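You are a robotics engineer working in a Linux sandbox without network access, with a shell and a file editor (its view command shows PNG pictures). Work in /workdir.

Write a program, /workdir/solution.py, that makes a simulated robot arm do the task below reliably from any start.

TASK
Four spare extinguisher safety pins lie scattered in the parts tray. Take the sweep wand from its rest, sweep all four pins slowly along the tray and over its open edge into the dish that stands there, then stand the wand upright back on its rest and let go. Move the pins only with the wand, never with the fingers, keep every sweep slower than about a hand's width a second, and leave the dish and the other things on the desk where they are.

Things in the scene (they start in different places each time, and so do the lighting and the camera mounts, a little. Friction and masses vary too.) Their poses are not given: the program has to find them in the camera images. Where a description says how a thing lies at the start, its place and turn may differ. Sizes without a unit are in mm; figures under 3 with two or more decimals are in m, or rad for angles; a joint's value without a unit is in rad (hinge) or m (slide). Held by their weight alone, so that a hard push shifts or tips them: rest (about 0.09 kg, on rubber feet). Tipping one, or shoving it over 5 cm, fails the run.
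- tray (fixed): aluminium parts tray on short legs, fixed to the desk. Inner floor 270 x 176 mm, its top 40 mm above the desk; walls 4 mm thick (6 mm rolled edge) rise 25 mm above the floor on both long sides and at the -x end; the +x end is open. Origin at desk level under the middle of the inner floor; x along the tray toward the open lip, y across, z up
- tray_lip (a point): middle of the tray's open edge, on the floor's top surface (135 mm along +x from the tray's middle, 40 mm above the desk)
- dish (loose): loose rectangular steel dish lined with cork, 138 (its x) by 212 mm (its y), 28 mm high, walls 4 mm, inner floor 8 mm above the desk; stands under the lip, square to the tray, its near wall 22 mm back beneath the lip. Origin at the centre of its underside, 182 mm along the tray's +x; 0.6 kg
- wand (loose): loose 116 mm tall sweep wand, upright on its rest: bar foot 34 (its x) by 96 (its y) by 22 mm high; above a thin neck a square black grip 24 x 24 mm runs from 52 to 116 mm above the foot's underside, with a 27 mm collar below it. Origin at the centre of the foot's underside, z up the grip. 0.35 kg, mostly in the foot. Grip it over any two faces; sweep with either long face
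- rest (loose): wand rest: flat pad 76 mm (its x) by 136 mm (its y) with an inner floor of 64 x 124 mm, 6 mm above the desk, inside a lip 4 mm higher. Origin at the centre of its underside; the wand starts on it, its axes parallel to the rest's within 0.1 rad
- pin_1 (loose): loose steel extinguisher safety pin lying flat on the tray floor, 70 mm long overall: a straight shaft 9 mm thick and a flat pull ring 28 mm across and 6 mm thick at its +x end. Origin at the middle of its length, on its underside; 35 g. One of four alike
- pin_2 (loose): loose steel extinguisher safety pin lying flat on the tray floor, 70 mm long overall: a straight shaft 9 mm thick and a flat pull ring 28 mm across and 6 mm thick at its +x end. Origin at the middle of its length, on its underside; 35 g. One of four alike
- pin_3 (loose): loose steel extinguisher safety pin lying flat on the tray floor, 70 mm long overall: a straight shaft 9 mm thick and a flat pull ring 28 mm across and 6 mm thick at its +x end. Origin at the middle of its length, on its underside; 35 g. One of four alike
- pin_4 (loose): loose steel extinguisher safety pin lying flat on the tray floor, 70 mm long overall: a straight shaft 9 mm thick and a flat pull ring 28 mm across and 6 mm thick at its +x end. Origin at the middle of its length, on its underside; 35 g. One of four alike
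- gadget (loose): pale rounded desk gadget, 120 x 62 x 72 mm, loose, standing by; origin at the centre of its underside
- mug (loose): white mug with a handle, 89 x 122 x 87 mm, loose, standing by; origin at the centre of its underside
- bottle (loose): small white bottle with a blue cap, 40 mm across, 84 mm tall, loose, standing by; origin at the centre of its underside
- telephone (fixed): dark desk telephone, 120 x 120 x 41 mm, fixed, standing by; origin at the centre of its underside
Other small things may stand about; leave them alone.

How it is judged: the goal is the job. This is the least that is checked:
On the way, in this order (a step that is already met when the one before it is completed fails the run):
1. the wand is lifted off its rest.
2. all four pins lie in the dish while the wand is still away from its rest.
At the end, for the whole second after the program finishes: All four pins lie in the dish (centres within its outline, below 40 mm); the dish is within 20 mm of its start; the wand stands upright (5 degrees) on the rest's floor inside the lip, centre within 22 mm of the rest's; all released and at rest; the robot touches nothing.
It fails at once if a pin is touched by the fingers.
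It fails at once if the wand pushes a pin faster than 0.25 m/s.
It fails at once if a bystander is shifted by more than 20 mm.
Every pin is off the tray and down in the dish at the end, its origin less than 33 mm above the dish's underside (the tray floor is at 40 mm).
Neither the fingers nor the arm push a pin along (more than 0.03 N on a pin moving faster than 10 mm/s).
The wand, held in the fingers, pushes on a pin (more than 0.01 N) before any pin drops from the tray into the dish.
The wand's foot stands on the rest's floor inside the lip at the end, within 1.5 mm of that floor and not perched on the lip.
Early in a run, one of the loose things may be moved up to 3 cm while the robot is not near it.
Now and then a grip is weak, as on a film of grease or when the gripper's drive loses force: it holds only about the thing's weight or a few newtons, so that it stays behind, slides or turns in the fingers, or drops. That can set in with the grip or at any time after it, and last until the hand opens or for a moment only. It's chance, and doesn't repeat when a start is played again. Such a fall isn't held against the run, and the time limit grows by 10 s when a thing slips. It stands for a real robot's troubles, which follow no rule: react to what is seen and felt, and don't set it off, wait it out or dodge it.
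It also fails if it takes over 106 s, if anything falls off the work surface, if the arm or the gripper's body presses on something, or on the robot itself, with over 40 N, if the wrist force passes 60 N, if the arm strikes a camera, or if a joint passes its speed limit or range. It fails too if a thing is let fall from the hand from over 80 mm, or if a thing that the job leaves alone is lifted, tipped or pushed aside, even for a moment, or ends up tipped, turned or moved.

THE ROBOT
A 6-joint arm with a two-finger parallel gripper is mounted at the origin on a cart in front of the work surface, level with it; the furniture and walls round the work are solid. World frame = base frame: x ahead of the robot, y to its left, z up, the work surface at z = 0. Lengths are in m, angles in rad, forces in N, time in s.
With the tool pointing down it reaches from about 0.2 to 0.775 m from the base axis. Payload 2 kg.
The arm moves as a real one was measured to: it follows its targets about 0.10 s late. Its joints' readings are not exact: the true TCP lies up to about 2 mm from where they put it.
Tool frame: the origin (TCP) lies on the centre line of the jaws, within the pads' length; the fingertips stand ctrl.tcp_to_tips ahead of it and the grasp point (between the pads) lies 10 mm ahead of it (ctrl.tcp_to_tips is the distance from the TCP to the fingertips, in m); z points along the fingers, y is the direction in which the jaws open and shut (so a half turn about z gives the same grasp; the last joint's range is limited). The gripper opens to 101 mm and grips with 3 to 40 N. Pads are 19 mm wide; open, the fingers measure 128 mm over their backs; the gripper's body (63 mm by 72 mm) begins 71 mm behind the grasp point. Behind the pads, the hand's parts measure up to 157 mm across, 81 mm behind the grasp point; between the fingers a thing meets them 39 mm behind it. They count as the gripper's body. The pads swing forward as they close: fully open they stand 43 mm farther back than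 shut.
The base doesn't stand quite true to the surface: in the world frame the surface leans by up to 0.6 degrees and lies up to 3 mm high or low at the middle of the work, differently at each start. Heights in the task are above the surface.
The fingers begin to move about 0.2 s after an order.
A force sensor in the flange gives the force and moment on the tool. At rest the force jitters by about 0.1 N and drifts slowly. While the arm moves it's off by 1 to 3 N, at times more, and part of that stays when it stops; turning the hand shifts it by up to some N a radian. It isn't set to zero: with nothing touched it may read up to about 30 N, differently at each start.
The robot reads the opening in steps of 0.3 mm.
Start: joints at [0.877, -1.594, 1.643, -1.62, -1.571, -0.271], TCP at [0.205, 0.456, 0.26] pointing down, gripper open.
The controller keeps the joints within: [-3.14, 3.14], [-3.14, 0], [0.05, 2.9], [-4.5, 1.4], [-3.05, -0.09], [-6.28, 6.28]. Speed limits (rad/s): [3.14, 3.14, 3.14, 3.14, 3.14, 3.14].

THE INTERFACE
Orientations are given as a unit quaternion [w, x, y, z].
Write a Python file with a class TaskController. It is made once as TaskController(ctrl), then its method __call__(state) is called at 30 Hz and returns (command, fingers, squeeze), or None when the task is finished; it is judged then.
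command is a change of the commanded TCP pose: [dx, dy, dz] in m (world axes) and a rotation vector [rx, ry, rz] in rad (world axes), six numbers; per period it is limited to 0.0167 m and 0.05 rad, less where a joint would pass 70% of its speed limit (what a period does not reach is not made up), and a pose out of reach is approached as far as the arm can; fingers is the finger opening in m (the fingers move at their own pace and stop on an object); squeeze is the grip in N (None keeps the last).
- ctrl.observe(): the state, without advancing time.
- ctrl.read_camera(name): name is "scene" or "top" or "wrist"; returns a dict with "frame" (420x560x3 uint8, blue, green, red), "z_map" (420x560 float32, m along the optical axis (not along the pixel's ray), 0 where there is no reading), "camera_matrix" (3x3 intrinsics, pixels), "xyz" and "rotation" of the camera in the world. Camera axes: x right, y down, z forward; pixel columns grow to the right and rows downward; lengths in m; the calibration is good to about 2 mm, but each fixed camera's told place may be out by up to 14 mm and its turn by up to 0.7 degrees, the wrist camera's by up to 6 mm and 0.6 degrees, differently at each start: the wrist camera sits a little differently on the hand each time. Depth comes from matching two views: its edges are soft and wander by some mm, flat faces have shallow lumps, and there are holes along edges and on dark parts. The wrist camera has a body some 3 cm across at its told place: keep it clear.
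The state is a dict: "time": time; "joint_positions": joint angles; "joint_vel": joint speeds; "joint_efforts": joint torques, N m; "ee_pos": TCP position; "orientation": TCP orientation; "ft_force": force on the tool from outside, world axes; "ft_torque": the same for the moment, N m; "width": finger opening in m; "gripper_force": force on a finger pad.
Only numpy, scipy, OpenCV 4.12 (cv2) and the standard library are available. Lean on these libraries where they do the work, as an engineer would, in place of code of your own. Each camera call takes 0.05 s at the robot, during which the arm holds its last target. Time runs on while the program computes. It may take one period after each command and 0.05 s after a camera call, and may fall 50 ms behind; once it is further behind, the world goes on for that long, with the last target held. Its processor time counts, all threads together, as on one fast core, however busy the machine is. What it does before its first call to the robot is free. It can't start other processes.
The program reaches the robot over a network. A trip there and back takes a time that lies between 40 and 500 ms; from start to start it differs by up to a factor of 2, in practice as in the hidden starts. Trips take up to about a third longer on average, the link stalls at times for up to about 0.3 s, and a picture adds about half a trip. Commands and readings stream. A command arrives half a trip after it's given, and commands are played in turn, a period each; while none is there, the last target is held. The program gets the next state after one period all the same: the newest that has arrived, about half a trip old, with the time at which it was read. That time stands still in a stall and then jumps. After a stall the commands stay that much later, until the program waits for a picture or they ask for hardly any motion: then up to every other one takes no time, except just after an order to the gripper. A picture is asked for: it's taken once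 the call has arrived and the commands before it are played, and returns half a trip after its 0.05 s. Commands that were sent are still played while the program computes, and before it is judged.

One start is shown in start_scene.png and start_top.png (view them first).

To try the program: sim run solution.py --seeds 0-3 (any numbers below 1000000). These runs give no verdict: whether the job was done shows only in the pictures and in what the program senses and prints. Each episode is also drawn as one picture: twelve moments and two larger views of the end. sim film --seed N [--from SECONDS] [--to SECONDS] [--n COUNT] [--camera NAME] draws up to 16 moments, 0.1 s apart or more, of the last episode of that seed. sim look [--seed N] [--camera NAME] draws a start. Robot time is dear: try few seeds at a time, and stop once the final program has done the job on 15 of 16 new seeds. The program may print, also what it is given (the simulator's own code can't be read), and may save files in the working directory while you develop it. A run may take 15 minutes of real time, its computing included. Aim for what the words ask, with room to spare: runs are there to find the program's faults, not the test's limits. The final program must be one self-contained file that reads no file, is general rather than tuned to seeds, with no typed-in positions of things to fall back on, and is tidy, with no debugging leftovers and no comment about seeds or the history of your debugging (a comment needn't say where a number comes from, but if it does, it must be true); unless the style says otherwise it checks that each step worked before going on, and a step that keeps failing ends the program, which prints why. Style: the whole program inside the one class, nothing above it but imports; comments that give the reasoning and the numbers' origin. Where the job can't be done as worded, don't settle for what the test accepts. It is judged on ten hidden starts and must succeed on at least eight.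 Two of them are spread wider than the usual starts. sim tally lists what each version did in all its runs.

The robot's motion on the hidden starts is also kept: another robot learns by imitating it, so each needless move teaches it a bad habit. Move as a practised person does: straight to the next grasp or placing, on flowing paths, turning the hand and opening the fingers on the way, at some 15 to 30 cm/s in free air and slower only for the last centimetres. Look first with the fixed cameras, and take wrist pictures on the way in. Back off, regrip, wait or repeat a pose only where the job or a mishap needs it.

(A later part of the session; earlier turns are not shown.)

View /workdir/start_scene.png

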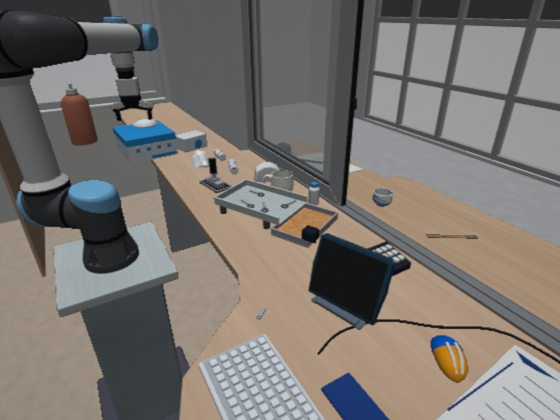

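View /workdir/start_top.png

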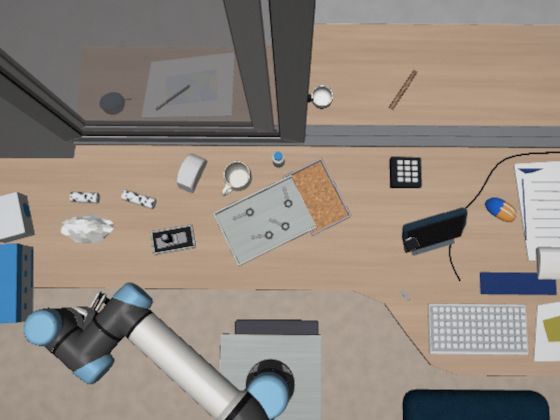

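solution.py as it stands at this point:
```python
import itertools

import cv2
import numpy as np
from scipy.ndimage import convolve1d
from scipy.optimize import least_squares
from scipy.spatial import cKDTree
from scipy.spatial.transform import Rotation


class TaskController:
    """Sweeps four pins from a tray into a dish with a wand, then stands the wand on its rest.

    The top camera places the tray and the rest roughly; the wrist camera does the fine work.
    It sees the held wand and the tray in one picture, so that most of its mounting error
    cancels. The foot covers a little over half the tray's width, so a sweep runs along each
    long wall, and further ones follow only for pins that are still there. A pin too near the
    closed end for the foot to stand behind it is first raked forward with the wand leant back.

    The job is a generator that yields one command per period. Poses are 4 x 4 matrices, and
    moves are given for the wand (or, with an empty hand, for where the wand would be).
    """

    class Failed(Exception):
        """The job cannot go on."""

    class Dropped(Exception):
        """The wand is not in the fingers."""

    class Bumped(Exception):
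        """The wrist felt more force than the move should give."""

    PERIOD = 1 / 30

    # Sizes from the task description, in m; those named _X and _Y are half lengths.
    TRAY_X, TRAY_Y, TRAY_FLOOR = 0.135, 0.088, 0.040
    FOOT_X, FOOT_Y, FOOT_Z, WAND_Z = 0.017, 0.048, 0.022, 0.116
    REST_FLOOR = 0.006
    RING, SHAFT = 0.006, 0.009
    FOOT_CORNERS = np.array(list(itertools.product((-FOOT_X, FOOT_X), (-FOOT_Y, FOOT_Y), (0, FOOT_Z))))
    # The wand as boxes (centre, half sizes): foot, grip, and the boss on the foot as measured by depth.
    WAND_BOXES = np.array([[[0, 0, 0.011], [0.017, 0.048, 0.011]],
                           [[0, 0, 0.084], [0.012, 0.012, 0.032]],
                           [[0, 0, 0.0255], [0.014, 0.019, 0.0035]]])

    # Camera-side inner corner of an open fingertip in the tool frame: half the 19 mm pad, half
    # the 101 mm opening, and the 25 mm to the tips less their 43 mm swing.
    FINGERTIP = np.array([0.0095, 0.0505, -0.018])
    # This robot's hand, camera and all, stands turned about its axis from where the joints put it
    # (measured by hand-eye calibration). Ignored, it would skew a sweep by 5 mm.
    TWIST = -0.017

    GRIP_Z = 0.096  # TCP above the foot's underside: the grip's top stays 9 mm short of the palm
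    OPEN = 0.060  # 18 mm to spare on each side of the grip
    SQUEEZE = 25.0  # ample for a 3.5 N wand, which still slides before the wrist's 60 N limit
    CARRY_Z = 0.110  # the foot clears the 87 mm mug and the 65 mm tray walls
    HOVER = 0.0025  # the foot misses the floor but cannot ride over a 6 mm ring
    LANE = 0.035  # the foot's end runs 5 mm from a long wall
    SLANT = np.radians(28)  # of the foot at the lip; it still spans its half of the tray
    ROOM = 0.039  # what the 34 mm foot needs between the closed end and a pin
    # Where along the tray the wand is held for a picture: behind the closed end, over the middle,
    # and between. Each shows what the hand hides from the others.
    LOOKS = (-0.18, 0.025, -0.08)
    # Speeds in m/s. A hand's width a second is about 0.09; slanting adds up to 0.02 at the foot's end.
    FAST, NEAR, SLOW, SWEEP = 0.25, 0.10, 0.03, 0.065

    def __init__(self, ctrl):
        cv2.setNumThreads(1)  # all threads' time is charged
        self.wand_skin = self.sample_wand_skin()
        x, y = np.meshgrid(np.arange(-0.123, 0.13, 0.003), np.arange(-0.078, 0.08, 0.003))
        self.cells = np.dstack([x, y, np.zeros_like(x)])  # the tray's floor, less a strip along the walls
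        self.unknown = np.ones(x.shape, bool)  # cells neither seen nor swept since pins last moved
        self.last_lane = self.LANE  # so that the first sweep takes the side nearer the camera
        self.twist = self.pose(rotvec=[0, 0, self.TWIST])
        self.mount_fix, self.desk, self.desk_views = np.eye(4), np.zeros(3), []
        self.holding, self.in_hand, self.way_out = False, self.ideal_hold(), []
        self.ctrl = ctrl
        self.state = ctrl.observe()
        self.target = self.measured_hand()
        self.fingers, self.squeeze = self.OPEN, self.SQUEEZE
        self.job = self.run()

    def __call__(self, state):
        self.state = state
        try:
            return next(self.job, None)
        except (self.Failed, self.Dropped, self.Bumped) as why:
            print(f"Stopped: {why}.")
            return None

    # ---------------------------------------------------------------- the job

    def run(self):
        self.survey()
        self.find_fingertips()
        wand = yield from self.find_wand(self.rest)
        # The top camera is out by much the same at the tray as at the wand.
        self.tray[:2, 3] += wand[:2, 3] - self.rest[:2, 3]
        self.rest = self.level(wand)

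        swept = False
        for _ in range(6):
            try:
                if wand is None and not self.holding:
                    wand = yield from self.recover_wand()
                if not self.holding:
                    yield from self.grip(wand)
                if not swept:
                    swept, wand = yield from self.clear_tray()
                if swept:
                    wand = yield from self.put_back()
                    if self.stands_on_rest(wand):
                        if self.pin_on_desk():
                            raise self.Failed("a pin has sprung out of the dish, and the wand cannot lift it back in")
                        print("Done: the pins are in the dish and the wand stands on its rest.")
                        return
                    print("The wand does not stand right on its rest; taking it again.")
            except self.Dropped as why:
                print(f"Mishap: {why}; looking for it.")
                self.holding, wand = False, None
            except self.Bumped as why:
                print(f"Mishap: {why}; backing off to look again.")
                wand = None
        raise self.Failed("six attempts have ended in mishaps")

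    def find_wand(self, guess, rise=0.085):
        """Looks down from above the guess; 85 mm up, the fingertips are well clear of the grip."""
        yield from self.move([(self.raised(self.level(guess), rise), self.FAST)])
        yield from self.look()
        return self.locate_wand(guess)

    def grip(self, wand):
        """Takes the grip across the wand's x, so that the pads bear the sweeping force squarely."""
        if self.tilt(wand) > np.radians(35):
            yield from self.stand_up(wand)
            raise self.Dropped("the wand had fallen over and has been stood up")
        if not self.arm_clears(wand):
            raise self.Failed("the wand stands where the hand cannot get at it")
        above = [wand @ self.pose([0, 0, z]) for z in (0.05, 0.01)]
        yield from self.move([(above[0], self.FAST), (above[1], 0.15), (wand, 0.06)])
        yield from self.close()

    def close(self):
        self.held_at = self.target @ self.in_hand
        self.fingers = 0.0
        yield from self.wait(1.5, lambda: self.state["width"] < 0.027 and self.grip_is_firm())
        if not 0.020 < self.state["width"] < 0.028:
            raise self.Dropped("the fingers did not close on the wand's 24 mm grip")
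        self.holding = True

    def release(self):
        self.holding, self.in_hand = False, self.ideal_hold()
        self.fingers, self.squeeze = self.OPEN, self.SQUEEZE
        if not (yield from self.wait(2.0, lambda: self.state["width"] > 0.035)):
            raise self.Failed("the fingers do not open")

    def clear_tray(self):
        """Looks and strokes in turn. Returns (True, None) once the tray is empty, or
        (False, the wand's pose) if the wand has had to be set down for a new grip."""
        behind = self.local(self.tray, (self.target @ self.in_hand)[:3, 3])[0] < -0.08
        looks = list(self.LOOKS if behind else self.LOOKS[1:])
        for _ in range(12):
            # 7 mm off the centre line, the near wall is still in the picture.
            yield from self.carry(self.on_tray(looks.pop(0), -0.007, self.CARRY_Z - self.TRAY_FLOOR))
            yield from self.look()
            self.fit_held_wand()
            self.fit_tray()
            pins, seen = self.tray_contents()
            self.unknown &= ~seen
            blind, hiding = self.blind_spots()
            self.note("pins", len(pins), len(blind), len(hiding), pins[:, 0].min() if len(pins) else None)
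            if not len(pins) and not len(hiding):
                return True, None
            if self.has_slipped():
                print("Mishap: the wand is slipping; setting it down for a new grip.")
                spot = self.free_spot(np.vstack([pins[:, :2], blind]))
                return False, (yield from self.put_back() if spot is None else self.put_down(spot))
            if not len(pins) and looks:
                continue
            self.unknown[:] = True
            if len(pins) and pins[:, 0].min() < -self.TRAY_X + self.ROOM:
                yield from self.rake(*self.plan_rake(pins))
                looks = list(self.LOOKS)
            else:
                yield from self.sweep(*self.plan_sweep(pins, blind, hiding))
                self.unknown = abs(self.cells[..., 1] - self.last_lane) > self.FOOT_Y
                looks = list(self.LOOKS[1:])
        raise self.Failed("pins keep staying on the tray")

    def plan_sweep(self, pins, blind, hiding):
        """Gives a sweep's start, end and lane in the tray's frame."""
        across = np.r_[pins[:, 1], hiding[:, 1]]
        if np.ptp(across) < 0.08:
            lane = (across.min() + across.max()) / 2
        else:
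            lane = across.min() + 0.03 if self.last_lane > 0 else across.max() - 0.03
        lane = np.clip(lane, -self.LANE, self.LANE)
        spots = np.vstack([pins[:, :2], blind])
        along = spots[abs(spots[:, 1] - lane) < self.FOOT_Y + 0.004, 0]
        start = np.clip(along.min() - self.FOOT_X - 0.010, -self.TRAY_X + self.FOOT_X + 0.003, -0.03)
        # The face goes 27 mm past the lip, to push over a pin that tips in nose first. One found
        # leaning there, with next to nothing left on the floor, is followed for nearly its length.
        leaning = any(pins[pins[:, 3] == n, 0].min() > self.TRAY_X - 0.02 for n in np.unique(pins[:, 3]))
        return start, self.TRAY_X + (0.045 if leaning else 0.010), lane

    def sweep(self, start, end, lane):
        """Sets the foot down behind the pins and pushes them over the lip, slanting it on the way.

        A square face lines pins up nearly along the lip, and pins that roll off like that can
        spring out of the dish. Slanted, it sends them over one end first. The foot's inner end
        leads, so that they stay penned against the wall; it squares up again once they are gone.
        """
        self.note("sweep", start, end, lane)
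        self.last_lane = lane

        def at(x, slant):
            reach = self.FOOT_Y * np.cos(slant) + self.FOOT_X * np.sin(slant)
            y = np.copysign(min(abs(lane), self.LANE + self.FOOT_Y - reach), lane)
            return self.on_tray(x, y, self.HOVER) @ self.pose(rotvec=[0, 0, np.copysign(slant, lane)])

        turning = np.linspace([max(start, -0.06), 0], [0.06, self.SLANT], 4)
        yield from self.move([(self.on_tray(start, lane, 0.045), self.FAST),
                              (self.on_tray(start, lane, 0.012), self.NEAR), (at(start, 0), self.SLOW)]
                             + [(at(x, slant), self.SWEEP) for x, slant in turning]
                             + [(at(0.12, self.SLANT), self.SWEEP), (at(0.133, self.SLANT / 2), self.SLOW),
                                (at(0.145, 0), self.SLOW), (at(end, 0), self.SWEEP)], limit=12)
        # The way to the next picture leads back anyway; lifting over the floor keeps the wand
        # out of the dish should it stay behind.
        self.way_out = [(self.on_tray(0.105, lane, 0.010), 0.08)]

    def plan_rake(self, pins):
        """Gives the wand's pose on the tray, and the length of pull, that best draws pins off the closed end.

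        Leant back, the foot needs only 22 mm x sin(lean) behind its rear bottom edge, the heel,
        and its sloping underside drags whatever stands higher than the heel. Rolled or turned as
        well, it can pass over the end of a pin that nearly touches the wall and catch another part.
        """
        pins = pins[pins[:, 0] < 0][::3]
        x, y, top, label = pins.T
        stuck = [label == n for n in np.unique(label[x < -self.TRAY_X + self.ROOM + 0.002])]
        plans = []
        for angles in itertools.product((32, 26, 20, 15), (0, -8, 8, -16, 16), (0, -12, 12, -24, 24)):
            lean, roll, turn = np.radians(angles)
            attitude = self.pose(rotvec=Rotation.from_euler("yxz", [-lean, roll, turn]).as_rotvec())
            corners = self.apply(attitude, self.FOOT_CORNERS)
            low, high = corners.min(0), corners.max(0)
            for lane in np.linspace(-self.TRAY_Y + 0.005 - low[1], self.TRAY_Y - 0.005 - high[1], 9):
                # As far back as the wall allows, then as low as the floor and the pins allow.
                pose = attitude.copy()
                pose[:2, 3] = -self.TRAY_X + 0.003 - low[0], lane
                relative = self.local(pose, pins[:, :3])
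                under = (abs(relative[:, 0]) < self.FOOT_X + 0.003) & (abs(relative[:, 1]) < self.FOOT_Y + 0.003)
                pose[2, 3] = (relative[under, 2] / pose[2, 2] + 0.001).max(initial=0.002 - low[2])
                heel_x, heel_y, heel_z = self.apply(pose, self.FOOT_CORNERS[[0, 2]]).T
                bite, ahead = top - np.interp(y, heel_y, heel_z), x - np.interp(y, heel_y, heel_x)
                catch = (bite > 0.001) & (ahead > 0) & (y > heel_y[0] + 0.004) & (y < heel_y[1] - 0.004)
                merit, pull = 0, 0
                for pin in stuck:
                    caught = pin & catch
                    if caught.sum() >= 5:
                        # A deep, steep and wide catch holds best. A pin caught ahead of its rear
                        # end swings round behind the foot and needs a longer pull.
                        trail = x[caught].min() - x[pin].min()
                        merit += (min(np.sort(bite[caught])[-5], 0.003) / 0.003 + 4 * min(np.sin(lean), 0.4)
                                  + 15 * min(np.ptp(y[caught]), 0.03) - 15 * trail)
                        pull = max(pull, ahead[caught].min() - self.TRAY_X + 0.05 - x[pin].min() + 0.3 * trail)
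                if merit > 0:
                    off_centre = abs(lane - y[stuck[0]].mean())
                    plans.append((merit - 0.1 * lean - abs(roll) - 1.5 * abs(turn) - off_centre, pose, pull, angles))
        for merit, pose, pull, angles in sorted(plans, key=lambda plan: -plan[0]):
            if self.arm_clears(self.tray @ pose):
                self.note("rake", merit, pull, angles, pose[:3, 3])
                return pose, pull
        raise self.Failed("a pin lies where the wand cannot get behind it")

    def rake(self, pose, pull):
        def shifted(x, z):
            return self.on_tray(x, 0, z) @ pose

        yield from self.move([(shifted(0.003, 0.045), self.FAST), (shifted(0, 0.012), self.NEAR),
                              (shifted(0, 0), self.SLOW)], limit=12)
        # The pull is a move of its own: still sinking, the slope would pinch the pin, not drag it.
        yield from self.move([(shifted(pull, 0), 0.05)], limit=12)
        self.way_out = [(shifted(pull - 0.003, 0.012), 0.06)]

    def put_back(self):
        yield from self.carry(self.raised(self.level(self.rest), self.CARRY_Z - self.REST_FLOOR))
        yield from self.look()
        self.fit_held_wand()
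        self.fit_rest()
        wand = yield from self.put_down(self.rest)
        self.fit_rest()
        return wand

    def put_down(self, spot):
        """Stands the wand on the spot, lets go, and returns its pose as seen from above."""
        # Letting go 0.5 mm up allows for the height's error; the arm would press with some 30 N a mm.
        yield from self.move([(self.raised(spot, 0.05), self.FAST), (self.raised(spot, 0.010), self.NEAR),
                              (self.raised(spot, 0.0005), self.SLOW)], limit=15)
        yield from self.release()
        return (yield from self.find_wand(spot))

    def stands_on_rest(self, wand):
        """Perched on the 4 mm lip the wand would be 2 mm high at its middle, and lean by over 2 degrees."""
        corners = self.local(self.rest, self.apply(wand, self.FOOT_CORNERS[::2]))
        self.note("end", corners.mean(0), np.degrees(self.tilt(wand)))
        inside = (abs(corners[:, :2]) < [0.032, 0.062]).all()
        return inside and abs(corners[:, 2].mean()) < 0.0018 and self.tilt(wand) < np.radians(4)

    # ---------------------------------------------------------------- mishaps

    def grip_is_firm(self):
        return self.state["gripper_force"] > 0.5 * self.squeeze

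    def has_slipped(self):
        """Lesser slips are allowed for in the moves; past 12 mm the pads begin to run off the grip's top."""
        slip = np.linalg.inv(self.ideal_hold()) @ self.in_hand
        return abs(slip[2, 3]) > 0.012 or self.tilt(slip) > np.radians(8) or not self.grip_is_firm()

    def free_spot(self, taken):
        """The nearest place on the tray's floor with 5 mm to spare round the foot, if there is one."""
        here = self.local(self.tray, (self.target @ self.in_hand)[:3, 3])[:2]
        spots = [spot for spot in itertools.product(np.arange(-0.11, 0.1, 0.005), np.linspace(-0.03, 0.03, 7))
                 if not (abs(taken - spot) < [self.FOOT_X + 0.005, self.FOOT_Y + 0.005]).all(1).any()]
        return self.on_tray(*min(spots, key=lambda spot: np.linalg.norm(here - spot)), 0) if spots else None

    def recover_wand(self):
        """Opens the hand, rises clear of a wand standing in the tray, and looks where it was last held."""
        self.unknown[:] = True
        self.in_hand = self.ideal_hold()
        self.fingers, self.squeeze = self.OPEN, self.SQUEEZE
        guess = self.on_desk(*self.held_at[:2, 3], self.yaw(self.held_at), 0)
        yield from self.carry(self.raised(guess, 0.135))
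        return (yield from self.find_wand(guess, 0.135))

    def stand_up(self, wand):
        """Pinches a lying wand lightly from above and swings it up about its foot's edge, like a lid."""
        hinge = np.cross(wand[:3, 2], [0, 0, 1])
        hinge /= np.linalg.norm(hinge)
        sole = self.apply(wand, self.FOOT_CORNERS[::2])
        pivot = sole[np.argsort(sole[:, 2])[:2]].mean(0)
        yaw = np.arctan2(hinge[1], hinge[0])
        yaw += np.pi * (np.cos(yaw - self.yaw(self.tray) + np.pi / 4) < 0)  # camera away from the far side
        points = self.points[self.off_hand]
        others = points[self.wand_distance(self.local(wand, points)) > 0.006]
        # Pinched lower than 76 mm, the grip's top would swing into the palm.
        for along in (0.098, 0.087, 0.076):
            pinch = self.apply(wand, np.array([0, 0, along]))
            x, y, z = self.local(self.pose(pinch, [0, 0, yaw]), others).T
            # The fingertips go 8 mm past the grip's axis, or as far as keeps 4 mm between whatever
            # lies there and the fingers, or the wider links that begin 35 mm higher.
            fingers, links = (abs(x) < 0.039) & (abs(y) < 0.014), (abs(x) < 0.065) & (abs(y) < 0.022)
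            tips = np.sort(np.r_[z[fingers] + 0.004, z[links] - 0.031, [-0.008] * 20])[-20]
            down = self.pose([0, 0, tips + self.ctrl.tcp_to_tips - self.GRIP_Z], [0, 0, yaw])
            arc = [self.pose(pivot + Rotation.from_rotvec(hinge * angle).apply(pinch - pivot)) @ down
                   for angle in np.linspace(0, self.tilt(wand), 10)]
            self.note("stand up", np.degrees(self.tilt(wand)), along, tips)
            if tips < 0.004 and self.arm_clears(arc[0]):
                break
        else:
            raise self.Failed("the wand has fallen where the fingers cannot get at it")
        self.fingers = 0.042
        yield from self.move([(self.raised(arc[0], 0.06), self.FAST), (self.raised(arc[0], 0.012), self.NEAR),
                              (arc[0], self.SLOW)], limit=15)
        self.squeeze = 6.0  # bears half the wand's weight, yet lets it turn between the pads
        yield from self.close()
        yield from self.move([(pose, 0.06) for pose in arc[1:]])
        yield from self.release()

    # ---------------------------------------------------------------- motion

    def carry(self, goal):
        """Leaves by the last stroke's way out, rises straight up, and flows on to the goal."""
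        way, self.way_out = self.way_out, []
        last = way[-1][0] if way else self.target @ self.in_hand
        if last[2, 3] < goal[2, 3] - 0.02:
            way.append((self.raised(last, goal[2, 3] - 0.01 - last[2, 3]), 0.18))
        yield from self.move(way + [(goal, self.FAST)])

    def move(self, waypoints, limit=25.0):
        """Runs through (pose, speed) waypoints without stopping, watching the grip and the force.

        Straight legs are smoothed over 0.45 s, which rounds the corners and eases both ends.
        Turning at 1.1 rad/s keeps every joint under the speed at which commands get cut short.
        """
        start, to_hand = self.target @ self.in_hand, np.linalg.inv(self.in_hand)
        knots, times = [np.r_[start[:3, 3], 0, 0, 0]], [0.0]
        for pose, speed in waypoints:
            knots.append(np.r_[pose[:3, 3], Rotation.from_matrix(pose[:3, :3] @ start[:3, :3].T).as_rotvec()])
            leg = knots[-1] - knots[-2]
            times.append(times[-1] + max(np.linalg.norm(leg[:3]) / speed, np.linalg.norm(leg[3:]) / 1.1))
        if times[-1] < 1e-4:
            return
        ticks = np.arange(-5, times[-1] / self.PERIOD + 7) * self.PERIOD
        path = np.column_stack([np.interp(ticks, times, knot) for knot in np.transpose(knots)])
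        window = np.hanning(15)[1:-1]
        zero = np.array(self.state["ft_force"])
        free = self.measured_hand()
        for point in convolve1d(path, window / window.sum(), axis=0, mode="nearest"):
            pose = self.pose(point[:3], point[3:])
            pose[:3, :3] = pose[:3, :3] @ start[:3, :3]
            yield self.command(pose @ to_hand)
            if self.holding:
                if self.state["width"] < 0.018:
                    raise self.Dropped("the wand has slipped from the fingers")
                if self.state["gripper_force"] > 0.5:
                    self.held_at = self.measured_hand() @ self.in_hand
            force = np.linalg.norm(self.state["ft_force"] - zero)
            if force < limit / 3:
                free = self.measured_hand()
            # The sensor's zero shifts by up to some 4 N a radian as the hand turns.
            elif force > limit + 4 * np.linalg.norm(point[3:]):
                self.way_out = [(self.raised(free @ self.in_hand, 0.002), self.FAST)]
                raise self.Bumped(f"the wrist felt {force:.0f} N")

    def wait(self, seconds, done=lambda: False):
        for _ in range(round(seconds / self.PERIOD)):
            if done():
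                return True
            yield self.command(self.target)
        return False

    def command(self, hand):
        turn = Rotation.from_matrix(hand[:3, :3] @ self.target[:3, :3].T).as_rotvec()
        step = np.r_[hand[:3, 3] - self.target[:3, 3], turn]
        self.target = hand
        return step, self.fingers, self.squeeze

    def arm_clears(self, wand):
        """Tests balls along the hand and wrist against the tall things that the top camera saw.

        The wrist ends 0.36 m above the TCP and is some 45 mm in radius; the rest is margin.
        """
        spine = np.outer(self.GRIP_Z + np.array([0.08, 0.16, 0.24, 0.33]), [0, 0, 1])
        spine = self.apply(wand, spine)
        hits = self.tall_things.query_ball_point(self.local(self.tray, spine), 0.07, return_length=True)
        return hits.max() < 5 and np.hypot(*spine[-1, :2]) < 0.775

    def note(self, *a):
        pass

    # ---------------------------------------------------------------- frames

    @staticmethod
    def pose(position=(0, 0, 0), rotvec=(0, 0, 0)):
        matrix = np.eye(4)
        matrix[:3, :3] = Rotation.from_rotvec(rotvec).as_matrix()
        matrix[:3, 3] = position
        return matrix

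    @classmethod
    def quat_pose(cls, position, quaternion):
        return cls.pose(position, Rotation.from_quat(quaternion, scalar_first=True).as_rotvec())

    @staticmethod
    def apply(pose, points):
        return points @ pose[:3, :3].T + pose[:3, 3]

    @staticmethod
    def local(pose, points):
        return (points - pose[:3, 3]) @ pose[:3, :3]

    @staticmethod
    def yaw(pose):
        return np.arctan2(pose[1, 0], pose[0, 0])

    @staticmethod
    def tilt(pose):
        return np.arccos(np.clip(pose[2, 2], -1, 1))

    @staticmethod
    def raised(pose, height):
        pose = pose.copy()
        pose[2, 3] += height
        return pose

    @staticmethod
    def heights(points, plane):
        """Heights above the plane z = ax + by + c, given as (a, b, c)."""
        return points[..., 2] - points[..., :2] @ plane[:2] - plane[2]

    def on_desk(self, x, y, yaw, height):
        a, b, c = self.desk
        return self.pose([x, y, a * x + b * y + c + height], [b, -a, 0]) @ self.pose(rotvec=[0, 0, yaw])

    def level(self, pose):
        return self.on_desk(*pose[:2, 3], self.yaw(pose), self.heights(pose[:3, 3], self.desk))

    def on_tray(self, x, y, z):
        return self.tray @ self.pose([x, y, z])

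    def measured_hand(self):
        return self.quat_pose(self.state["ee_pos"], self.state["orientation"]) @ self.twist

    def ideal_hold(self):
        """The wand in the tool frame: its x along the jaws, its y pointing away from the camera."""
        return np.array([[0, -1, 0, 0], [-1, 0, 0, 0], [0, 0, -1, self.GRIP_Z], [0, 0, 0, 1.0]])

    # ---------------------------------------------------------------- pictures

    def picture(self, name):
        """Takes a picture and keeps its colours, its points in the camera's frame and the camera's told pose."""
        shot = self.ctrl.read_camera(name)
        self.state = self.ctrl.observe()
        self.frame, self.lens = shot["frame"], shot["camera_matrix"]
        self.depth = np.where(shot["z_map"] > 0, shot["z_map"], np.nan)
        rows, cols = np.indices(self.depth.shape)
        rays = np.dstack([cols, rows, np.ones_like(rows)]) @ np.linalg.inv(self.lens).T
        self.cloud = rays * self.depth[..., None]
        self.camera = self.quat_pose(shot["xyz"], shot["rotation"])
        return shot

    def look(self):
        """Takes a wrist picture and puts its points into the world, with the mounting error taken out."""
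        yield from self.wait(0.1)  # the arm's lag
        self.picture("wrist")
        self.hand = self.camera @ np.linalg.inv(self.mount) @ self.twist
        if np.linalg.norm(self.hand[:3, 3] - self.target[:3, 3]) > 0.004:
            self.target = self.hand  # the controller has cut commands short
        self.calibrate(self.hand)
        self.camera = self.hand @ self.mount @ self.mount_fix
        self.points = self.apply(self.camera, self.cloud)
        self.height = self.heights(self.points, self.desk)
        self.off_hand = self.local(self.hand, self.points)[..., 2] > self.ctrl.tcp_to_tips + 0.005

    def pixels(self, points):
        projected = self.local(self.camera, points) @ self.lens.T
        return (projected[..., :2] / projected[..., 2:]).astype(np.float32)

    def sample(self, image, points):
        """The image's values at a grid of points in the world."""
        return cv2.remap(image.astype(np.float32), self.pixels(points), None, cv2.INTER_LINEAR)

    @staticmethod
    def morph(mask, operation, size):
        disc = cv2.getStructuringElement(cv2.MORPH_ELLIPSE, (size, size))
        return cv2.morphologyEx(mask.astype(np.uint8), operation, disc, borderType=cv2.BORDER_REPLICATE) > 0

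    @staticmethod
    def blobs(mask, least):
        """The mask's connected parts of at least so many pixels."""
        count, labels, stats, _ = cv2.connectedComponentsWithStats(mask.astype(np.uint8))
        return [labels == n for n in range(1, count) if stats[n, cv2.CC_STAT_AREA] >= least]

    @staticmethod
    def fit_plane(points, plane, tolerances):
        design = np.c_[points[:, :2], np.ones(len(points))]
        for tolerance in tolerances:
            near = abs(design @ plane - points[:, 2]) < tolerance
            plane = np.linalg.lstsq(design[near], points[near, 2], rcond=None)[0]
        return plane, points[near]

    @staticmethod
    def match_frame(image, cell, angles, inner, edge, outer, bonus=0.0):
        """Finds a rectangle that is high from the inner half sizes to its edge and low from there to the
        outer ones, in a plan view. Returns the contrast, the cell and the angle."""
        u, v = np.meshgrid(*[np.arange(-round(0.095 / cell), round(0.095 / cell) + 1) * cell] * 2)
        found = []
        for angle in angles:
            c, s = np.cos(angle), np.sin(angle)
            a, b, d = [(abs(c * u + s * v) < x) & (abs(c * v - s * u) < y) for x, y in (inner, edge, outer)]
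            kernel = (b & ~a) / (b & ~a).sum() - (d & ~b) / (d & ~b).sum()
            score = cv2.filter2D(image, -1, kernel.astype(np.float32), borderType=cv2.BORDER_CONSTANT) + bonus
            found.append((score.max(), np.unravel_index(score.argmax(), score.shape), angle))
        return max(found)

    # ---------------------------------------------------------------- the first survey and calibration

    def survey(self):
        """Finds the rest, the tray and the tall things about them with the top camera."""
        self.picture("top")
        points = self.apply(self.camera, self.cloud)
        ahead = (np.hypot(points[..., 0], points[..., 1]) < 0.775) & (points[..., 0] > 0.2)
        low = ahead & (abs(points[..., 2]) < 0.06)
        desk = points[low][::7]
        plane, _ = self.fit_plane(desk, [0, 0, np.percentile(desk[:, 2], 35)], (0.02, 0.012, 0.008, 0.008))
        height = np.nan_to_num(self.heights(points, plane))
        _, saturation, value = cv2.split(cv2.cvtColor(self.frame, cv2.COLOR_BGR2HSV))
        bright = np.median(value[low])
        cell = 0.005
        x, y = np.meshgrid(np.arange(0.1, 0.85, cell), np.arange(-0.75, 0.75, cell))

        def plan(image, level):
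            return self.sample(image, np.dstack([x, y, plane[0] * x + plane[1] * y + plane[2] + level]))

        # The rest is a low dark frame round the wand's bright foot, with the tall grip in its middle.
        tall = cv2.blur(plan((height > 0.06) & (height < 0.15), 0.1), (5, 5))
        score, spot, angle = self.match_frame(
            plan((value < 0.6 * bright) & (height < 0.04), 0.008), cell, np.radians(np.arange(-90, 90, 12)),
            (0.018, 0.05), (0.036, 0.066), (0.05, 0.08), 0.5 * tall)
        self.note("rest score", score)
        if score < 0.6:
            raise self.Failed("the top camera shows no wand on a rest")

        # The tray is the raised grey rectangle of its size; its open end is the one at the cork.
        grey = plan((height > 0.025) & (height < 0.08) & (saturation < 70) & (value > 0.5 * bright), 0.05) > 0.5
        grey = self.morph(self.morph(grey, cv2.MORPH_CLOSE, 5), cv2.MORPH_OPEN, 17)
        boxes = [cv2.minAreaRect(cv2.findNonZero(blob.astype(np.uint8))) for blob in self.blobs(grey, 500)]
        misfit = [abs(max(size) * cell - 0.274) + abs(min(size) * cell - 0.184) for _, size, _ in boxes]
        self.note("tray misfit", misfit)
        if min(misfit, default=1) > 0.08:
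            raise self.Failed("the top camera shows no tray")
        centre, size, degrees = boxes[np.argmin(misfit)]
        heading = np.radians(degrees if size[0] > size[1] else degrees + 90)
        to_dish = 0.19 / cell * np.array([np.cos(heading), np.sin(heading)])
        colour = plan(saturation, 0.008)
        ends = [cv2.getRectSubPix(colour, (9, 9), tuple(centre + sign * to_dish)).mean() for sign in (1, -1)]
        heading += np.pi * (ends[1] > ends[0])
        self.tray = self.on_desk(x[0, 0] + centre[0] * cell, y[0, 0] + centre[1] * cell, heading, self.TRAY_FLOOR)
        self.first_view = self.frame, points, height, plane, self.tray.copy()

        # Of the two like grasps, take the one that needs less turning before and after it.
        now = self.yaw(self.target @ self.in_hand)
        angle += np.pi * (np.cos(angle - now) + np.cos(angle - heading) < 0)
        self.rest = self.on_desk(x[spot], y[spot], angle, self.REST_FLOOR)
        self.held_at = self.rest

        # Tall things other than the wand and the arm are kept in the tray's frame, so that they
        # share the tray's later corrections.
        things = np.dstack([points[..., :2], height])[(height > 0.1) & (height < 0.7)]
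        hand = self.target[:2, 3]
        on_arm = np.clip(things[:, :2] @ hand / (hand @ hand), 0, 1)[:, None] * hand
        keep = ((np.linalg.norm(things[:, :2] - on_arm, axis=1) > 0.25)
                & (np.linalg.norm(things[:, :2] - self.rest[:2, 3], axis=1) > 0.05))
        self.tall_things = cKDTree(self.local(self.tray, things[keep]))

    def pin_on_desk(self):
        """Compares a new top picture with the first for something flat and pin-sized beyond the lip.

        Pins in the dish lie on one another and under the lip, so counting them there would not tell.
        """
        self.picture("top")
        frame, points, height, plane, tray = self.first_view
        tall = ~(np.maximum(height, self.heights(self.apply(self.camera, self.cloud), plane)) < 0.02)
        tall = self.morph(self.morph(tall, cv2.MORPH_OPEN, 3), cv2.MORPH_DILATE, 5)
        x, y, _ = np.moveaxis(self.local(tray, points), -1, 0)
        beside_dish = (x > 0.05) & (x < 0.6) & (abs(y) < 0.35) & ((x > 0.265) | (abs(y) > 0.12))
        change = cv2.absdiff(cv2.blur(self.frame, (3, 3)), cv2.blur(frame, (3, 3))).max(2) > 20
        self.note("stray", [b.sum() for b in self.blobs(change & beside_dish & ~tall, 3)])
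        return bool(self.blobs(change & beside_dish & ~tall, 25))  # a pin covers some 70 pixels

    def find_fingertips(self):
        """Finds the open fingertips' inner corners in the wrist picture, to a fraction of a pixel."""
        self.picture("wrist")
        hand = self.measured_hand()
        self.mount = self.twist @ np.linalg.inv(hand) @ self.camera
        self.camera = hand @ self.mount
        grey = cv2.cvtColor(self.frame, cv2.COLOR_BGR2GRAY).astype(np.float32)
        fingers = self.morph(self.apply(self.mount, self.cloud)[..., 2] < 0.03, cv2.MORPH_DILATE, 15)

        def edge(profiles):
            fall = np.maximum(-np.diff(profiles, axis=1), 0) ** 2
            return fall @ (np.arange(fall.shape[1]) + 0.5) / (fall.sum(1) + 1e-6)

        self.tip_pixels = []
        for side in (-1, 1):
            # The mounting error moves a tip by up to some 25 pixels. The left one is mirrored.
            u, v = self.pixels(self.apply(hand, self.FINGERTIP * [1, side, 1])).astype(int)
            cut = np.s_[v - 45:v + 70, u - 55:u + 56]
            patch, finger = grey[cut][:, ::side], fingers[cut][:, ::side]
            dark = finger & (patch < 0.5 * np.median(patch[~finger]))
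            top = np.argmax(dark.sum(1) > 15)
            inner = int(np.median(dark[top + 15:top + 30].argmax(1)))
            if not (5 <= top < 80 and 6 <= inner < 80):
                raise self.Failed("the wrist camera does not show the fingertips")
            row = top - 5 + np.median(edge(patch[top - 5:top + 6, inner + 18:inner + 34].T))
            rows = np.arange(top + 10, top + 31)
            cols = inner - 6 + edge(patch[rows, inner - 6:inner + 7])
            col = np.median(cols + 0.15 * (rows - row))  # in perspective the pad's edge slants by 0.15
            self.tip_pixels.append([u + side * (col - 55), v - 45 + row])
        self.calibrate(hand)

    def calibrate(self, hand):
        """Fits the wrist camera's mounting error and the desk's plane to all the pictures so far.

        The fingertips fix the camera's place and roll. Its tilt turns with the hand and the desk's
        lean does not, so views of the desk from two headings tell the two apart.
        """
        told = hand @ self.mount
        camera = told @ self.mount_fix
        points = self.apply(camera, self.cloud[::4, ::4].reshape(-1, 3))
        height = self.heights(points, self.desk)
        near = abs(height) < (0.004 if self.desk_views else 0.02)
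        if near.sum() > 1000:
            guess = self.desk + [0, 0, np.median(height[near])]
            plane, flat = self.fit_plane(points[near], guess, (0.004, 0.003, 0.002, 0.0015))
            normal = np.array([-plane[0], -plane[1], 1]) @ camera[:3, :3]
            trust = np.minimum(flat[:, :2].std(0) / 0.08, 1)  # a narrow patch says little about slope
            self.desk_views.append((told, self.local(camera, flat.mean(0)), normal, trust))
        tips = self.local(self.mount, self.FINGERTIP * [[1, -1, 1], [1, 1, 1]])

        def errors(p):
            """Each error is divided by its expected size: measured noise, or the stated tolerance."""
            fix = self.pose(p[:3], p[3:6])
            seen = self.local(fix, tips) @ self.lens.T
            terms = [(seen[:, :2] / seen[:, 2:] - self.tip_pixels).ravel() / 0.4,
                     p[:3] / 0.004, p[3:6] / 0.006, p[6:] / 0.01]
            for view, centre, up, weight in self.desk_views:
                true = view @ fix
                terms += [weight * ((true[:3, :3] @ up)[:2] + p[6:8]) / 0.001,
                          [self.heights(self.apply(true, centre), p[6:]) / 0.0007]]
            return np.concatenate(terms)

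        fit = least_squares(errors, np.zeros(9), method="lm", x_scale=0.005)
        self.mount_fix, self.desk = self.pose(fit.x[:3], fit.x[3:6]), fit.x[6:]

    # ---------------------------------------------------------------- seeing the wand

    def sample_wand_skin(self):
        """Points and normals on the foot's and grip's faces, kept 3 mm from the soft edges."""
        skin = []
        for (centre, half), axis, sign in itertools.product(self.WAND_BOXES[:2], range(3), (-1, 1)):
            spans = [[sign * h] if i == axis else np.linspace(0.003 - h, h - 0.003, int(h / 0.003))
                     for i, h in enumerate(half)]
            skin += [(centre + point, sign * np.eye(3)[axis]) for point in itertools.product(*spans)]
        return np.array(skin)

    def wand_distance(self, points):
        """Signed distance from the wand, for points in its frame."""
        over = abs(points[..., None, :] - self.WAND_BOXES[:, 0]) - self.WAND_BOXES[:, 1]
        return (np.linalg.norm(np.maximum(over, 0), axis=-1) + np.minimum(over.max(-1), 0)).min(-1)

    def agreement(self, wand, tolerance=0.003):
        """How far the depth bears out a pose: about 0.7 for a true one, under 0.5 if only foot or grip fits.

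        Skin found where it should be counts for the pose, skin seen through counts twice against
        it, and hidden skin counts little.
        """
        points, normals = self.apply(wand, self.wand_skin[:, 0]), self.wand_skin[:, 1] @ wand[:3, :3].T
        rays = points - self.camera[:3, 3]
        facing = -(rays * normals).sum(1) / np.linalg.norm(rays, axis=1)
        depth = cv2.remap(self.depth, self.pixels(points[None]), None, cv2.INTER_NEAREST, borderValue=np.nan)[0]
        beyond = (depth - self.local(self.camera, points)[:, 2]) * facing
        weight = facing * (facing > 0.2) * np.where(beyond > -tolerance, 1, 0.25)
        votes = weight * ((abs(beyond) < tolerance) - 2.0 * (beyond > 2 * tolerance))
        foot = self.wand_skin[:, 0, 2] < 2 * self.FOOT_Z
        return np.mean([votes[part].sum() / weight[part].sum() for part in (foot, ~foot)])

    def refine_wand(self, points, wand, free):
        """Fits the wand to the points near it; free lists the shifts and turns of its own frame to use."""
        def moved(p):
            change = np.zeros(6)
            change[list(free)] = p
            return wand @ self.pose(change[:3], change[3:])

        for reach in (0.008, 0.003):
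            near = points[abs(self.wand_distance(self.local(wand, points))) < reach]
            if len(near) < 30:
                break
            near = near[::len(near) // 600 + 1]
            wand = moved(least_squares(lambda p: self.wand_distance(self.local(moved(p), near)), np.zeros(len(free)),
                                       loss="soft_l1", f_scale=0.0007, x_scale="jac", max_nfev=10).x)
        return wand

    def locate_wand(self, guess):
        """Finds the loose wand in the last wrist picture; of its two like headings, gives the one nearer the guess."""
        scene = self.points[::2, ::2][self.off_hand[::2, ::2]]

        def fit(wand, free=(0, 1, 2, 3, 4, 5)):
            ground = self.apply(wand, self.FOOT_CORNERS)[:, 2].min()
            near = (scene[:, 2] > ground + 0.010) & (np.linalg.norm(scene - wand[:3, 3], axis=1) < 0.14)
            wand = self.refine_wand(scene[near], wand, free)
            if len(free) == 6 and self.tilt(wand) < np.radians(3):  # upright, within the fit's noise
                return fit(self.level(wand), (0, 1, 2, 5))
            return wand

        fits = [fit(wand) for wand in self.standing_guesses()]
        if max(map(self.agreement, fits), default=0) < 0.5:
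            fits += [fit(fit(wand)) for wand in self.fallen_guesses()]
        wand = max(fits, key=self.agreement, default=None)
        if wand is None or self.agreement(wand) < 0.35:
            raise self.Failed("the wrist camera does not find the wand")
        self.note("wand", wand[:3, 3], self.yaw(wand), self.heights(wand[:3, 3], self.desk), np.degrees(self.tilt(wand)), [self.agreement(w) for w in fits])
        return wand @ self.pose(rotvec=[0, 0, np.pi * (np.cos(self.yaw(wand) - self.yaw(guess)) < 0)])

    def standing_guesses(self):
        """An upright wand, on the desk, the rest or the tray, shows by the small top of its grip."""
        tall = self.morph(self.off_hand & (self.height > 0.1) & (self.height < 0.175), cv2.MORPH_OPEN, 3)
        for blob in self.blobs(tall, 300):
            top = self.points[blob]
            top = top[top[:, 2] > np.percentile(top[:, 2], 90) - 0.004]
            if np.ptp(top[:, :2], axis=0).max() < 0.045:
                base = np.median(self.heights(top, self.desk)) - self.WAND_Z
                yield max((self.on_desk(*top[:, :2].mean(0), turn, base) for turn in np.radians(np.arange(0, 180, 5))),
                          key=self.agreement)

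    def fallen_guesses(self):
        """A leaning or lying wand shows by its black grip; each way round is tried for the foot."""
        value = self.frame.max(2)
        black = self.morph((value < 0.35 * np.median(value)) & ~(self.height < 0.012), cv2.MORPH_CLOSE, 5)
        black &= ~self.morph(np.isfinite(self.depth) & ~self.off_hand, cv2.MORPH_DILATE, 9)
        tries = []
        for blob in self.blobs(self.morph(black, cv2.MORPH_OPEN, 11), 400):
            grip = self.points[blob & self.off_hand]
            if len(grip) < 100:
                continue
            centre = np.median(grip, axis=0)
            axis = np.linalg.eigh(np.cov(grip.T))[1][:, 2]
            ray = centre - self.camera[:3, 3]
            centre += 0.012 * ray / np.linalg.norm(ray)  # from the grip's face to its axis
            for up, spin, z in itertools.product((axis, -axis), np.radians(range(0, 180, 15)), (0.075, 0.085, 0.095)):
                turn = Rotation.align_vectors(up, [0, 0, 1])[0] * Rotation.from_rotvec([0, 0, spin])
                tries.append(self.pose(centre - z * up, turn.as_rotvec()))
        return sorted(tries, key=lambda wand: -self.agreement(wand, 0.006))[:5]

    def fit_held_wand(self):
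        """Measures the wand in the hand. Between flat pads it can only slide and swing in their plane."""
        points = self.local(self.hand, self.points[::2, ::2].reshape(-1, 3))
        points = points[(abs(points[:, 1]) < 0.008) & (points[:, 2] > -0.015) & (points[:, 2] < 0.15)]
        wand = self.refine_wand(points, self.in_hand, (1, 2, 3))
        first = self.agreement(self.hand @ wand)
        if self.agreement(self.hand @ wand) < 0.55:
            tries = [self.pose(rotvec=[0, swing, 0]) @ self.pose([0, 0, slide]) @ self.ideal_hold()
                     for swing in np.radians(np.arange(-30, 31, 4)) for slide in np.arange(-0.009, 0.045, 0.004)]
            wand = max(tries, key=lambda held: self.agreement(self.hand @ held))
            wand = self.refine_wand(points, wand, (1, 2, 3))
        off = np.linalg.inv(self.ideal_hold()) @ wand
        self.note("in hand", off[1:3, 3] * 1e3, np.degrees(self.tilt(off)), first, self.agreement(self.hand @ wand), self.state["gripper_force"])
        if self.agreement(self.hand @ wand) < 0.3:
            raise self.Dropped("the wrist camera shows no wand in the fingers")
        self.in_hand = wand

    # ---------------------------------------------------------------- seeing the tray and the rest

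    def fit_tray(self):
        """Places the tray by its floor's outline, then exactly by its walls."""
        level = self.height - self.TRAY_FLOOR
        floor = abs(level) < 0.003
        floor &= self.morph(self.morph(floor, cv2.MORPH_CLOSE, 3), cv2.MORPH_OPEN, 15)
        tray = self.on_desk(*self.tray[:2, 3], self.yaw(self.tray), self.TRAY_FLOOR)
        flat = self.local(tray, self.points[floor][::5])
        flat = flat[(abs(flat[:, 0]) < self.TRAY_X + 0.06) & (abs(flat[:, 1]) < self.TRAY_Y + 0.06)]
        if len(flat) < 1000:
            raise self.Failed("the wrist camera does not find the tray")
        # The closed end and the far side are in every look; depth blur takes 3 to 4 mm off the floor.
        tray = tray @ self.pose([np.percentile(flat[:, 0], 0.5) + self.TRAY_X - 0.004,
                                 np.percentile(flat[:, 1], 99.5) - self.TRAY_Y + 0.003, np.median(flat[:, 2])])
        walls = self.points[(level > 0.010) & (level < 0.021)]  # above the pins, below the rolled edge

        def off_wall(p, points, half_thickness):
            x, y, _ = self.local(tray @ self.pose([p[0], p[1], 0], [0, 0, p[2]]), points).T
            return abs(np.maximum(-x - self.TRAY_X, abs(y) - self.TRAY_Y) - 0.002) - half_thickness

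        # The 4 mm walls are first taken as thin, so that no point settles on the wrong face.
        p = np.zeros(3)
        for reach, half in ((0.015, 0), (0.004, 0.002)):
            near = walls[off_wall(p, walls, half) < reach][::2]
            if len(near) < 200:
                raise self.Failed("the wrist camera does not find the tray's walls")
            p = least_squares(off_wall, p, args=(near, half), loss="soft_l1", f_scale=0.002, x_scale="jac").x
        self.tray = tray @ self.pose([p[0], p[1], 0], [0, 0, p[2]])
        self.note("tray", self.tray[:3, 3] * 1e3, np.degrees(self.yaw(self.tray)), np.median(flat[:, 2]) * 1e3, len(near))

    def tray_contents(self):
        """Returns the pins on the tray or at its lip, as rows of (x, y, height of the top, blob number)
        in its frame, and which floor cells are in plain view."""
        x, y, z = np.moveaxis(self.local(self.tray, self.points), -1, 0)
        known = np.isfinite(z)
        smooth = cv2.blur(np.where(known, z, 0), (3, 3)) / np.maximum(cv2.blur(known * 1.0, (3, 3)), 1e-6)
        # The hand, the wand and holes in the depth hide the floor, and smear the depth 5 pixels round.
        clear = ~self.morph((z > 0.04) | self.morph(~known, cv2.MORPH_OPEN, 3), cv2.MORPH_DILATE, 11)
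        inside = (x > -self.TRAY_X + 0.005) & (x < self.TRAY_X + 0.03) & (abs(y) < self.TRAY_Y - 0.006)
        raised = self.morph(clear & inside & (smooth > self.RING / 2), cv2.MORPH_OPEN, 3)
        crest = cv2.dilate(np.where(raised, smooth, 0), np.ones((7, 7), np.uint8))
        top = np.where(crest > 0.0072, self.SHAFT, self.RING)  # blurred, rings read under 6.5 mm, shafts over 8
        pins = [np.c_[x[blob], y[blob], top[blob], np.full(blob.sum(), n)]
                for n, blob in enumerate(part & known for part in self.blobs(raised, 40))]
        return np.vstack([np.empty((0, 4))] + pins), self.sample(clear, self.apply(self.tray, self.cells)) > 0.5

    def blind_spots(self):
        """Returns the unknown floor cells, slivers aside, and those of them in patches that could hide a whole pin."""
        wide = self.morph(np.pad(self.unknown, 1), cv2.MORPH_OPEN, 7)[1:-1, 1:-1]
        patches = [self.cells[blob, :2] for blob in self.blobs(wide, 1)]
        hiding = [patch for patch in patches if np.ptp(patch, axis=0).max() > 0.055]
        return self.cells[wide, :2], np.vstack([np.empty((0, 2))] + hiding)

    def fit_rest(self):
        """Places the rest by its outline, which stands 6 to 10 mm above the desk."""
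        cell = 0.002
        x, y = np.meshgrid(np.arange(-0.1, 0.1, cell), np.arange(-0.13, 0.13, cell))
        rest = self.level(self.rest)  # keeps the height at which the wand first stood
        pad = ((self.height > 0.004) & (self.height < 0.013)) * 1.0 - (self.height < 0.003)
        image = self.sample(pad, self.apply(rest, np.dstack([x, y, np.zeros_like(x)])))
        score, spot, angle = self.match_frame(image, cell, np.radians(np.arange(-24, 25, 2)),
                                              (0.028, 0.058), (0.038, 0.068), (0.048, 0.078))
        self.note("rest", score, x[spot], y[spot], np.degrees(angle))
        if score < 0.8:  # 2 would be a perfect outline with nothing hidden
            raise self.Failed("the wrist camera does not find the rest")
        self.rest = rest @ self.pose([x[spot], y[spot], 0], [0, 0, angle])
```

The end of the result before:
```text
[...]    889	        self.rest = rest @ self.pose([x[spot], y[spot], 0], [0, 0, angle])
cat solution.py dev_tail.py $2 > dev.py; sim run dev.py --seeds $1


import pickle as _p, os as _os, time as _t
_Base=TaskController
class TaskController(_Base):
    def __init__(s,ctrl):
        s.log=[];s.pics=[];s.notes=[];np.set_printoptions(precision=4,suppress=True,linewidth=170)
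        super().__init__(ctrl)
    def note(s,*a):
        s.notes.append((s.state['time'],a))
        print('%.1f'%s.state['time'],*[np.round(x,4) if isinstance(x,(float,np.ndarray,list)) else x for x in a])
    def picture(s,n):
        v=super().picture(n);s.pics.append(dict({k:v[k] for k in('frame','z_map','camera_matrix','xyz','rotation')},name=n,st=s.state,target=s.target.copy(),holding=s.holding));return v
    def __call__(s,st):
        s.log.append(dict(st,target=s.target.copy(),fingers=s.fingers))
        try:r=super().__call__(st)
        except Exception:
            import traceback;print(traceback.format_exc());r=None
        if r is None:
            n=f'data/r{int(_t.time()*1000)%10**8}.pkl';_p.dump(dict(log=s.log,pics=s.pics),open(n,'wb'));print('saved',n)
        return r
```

```bash
cd /workdir && cp solution.py v2_hooks.py && python3 - <<'E'
import re
s=open('solution.py').read()
s=s.replace("    def note(self, *a):\n        pass\n\n","")
s=re.sub(r"^ *self\.note\(.*\n","",s,flags=re.M)
s=s.replace("        first = self.agreement(self.hand @ wand)\n","").replace("        off = np.linalg.inv(self.ideal_hold()) @ wand\n","")
s=s.replace("off_centre, pose, pull, angles))","off_centre, pose, pull))").replace("for merit, pose, pull, angles in sorted","for _, pose, pull in sorted")
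s=s.replace('shot["rotation"])\n        return shot\n','shot["rotation"])\n')
s=s.replace('''raise self.Failed("a pin has sprung out of the dish, and the wand cannot lift it back in")''','''raise self.Failed("a pin seems to have sprung out of the dish; the wand cannot lift it in")''')
open('solution.py','w').write(s)
E
diff v2_hooks.py solution.py | grep '^>' ; grep -n "note\|seed" solution.py; awk 'length>120' solution.py; python3 -m pyflakes solution.py 2>&1 | head; ls -t data | head -3
cat > chk.py <<'E'
import pickle,glob,os,numpy as np,cv2
from solution import TaskController as T
for f in sorted(glob.glob('data/r*.pkl'),key=os.path.getmtime)[-5:]:
    d=pickle.load(open(f,'rb')); tops=[p for p in d['pics'] if p['name']=='top']
    if len(tops)<2: print(f,'one top');continue
    class C:
        tcp_to_tips=0.025
        def observe(s): return d['log'][0]
        def read_camera(s,n): return s.shot
    c=C(); t=T(c); c.shot=tops[0]; t.survey()
    c.shot=tops[-1]; r0=t.pin_on_desk()
    fr,pts,h,pl,tray=t.first_view
    # cut a pin out of the first picture and paste it on the desk beyond the dish
    loc=t.local(tray,pts); ins=(abs(loc[...,0])<0.12)&(abs(loc[...,1])<0.075)&(h>0.03)
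    g=fr.astype(int).sum(2); m=ins&(abs(g-np.median(g[ins]))>60)
    bl=sorted(t.blobs(m,10),key=lambda b:-b.sum()); res=[]
    if not bl: print(f,r0,'no pin cut');continue
    rr,cc=np.nonzero(bl[0])
    for xy in ((0.32,0),(0.3,0.1),(0.2,-0.16),(0.2,0.16)):
        w=t.apply(tray,np.array([*xy,-0.04])); u,v=t.pixels(w).astype(int)
        s=dict(tops[-1]); s['frame']=s['frame'].copy()
        s['frame'][np.clip(rr-int(rr.mean())+v,0,419),np.clip(cc-int(cc.mean())+u,0,559)]=fr[rr,cc]
        c.shot=s; res.append((t.pin_on_desk(),round(float(h[v,u]),3)))
    print(f,r0,len(rr),res)
E
python3 chk.py
```

```text
>                             raise self.Failed("a pin seems to have sprung out of the dish; the wand cannot lift it in")
>                     plans.append((merit - 0.1 * lean - abs(roll) - 1.5 * abs(turn) - off_centre, pose, pull))
>         for _, pose, pull in sorted(plans, key=lambda plan: -plan[0]):
r18364176.pkl
r18361511.pkl
r18352193.pkl
data/r18181188.pkl False 68 [(True, -0.003), (True, 0.003), (True, -0.0), (True, -0.015)]
data/r18181697.pkl False 98 [(True, 0.002), (True, 0.009), (True, 0.001), (True, 0.001)]
data/r18352193.pkl False 98 [(True, -0.003), (True, -0.005), (True, -0.006), (True, -0.002)]
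data/r18361511.pkl False 81 [(False, 0.0), (True, -0.003), (True, -0.008), (True, -0.004)]
data/r18364176.pkl False 104 [(True, -0.001), (True, 0.005), (True, -0.0), (True, 0.0)]
```

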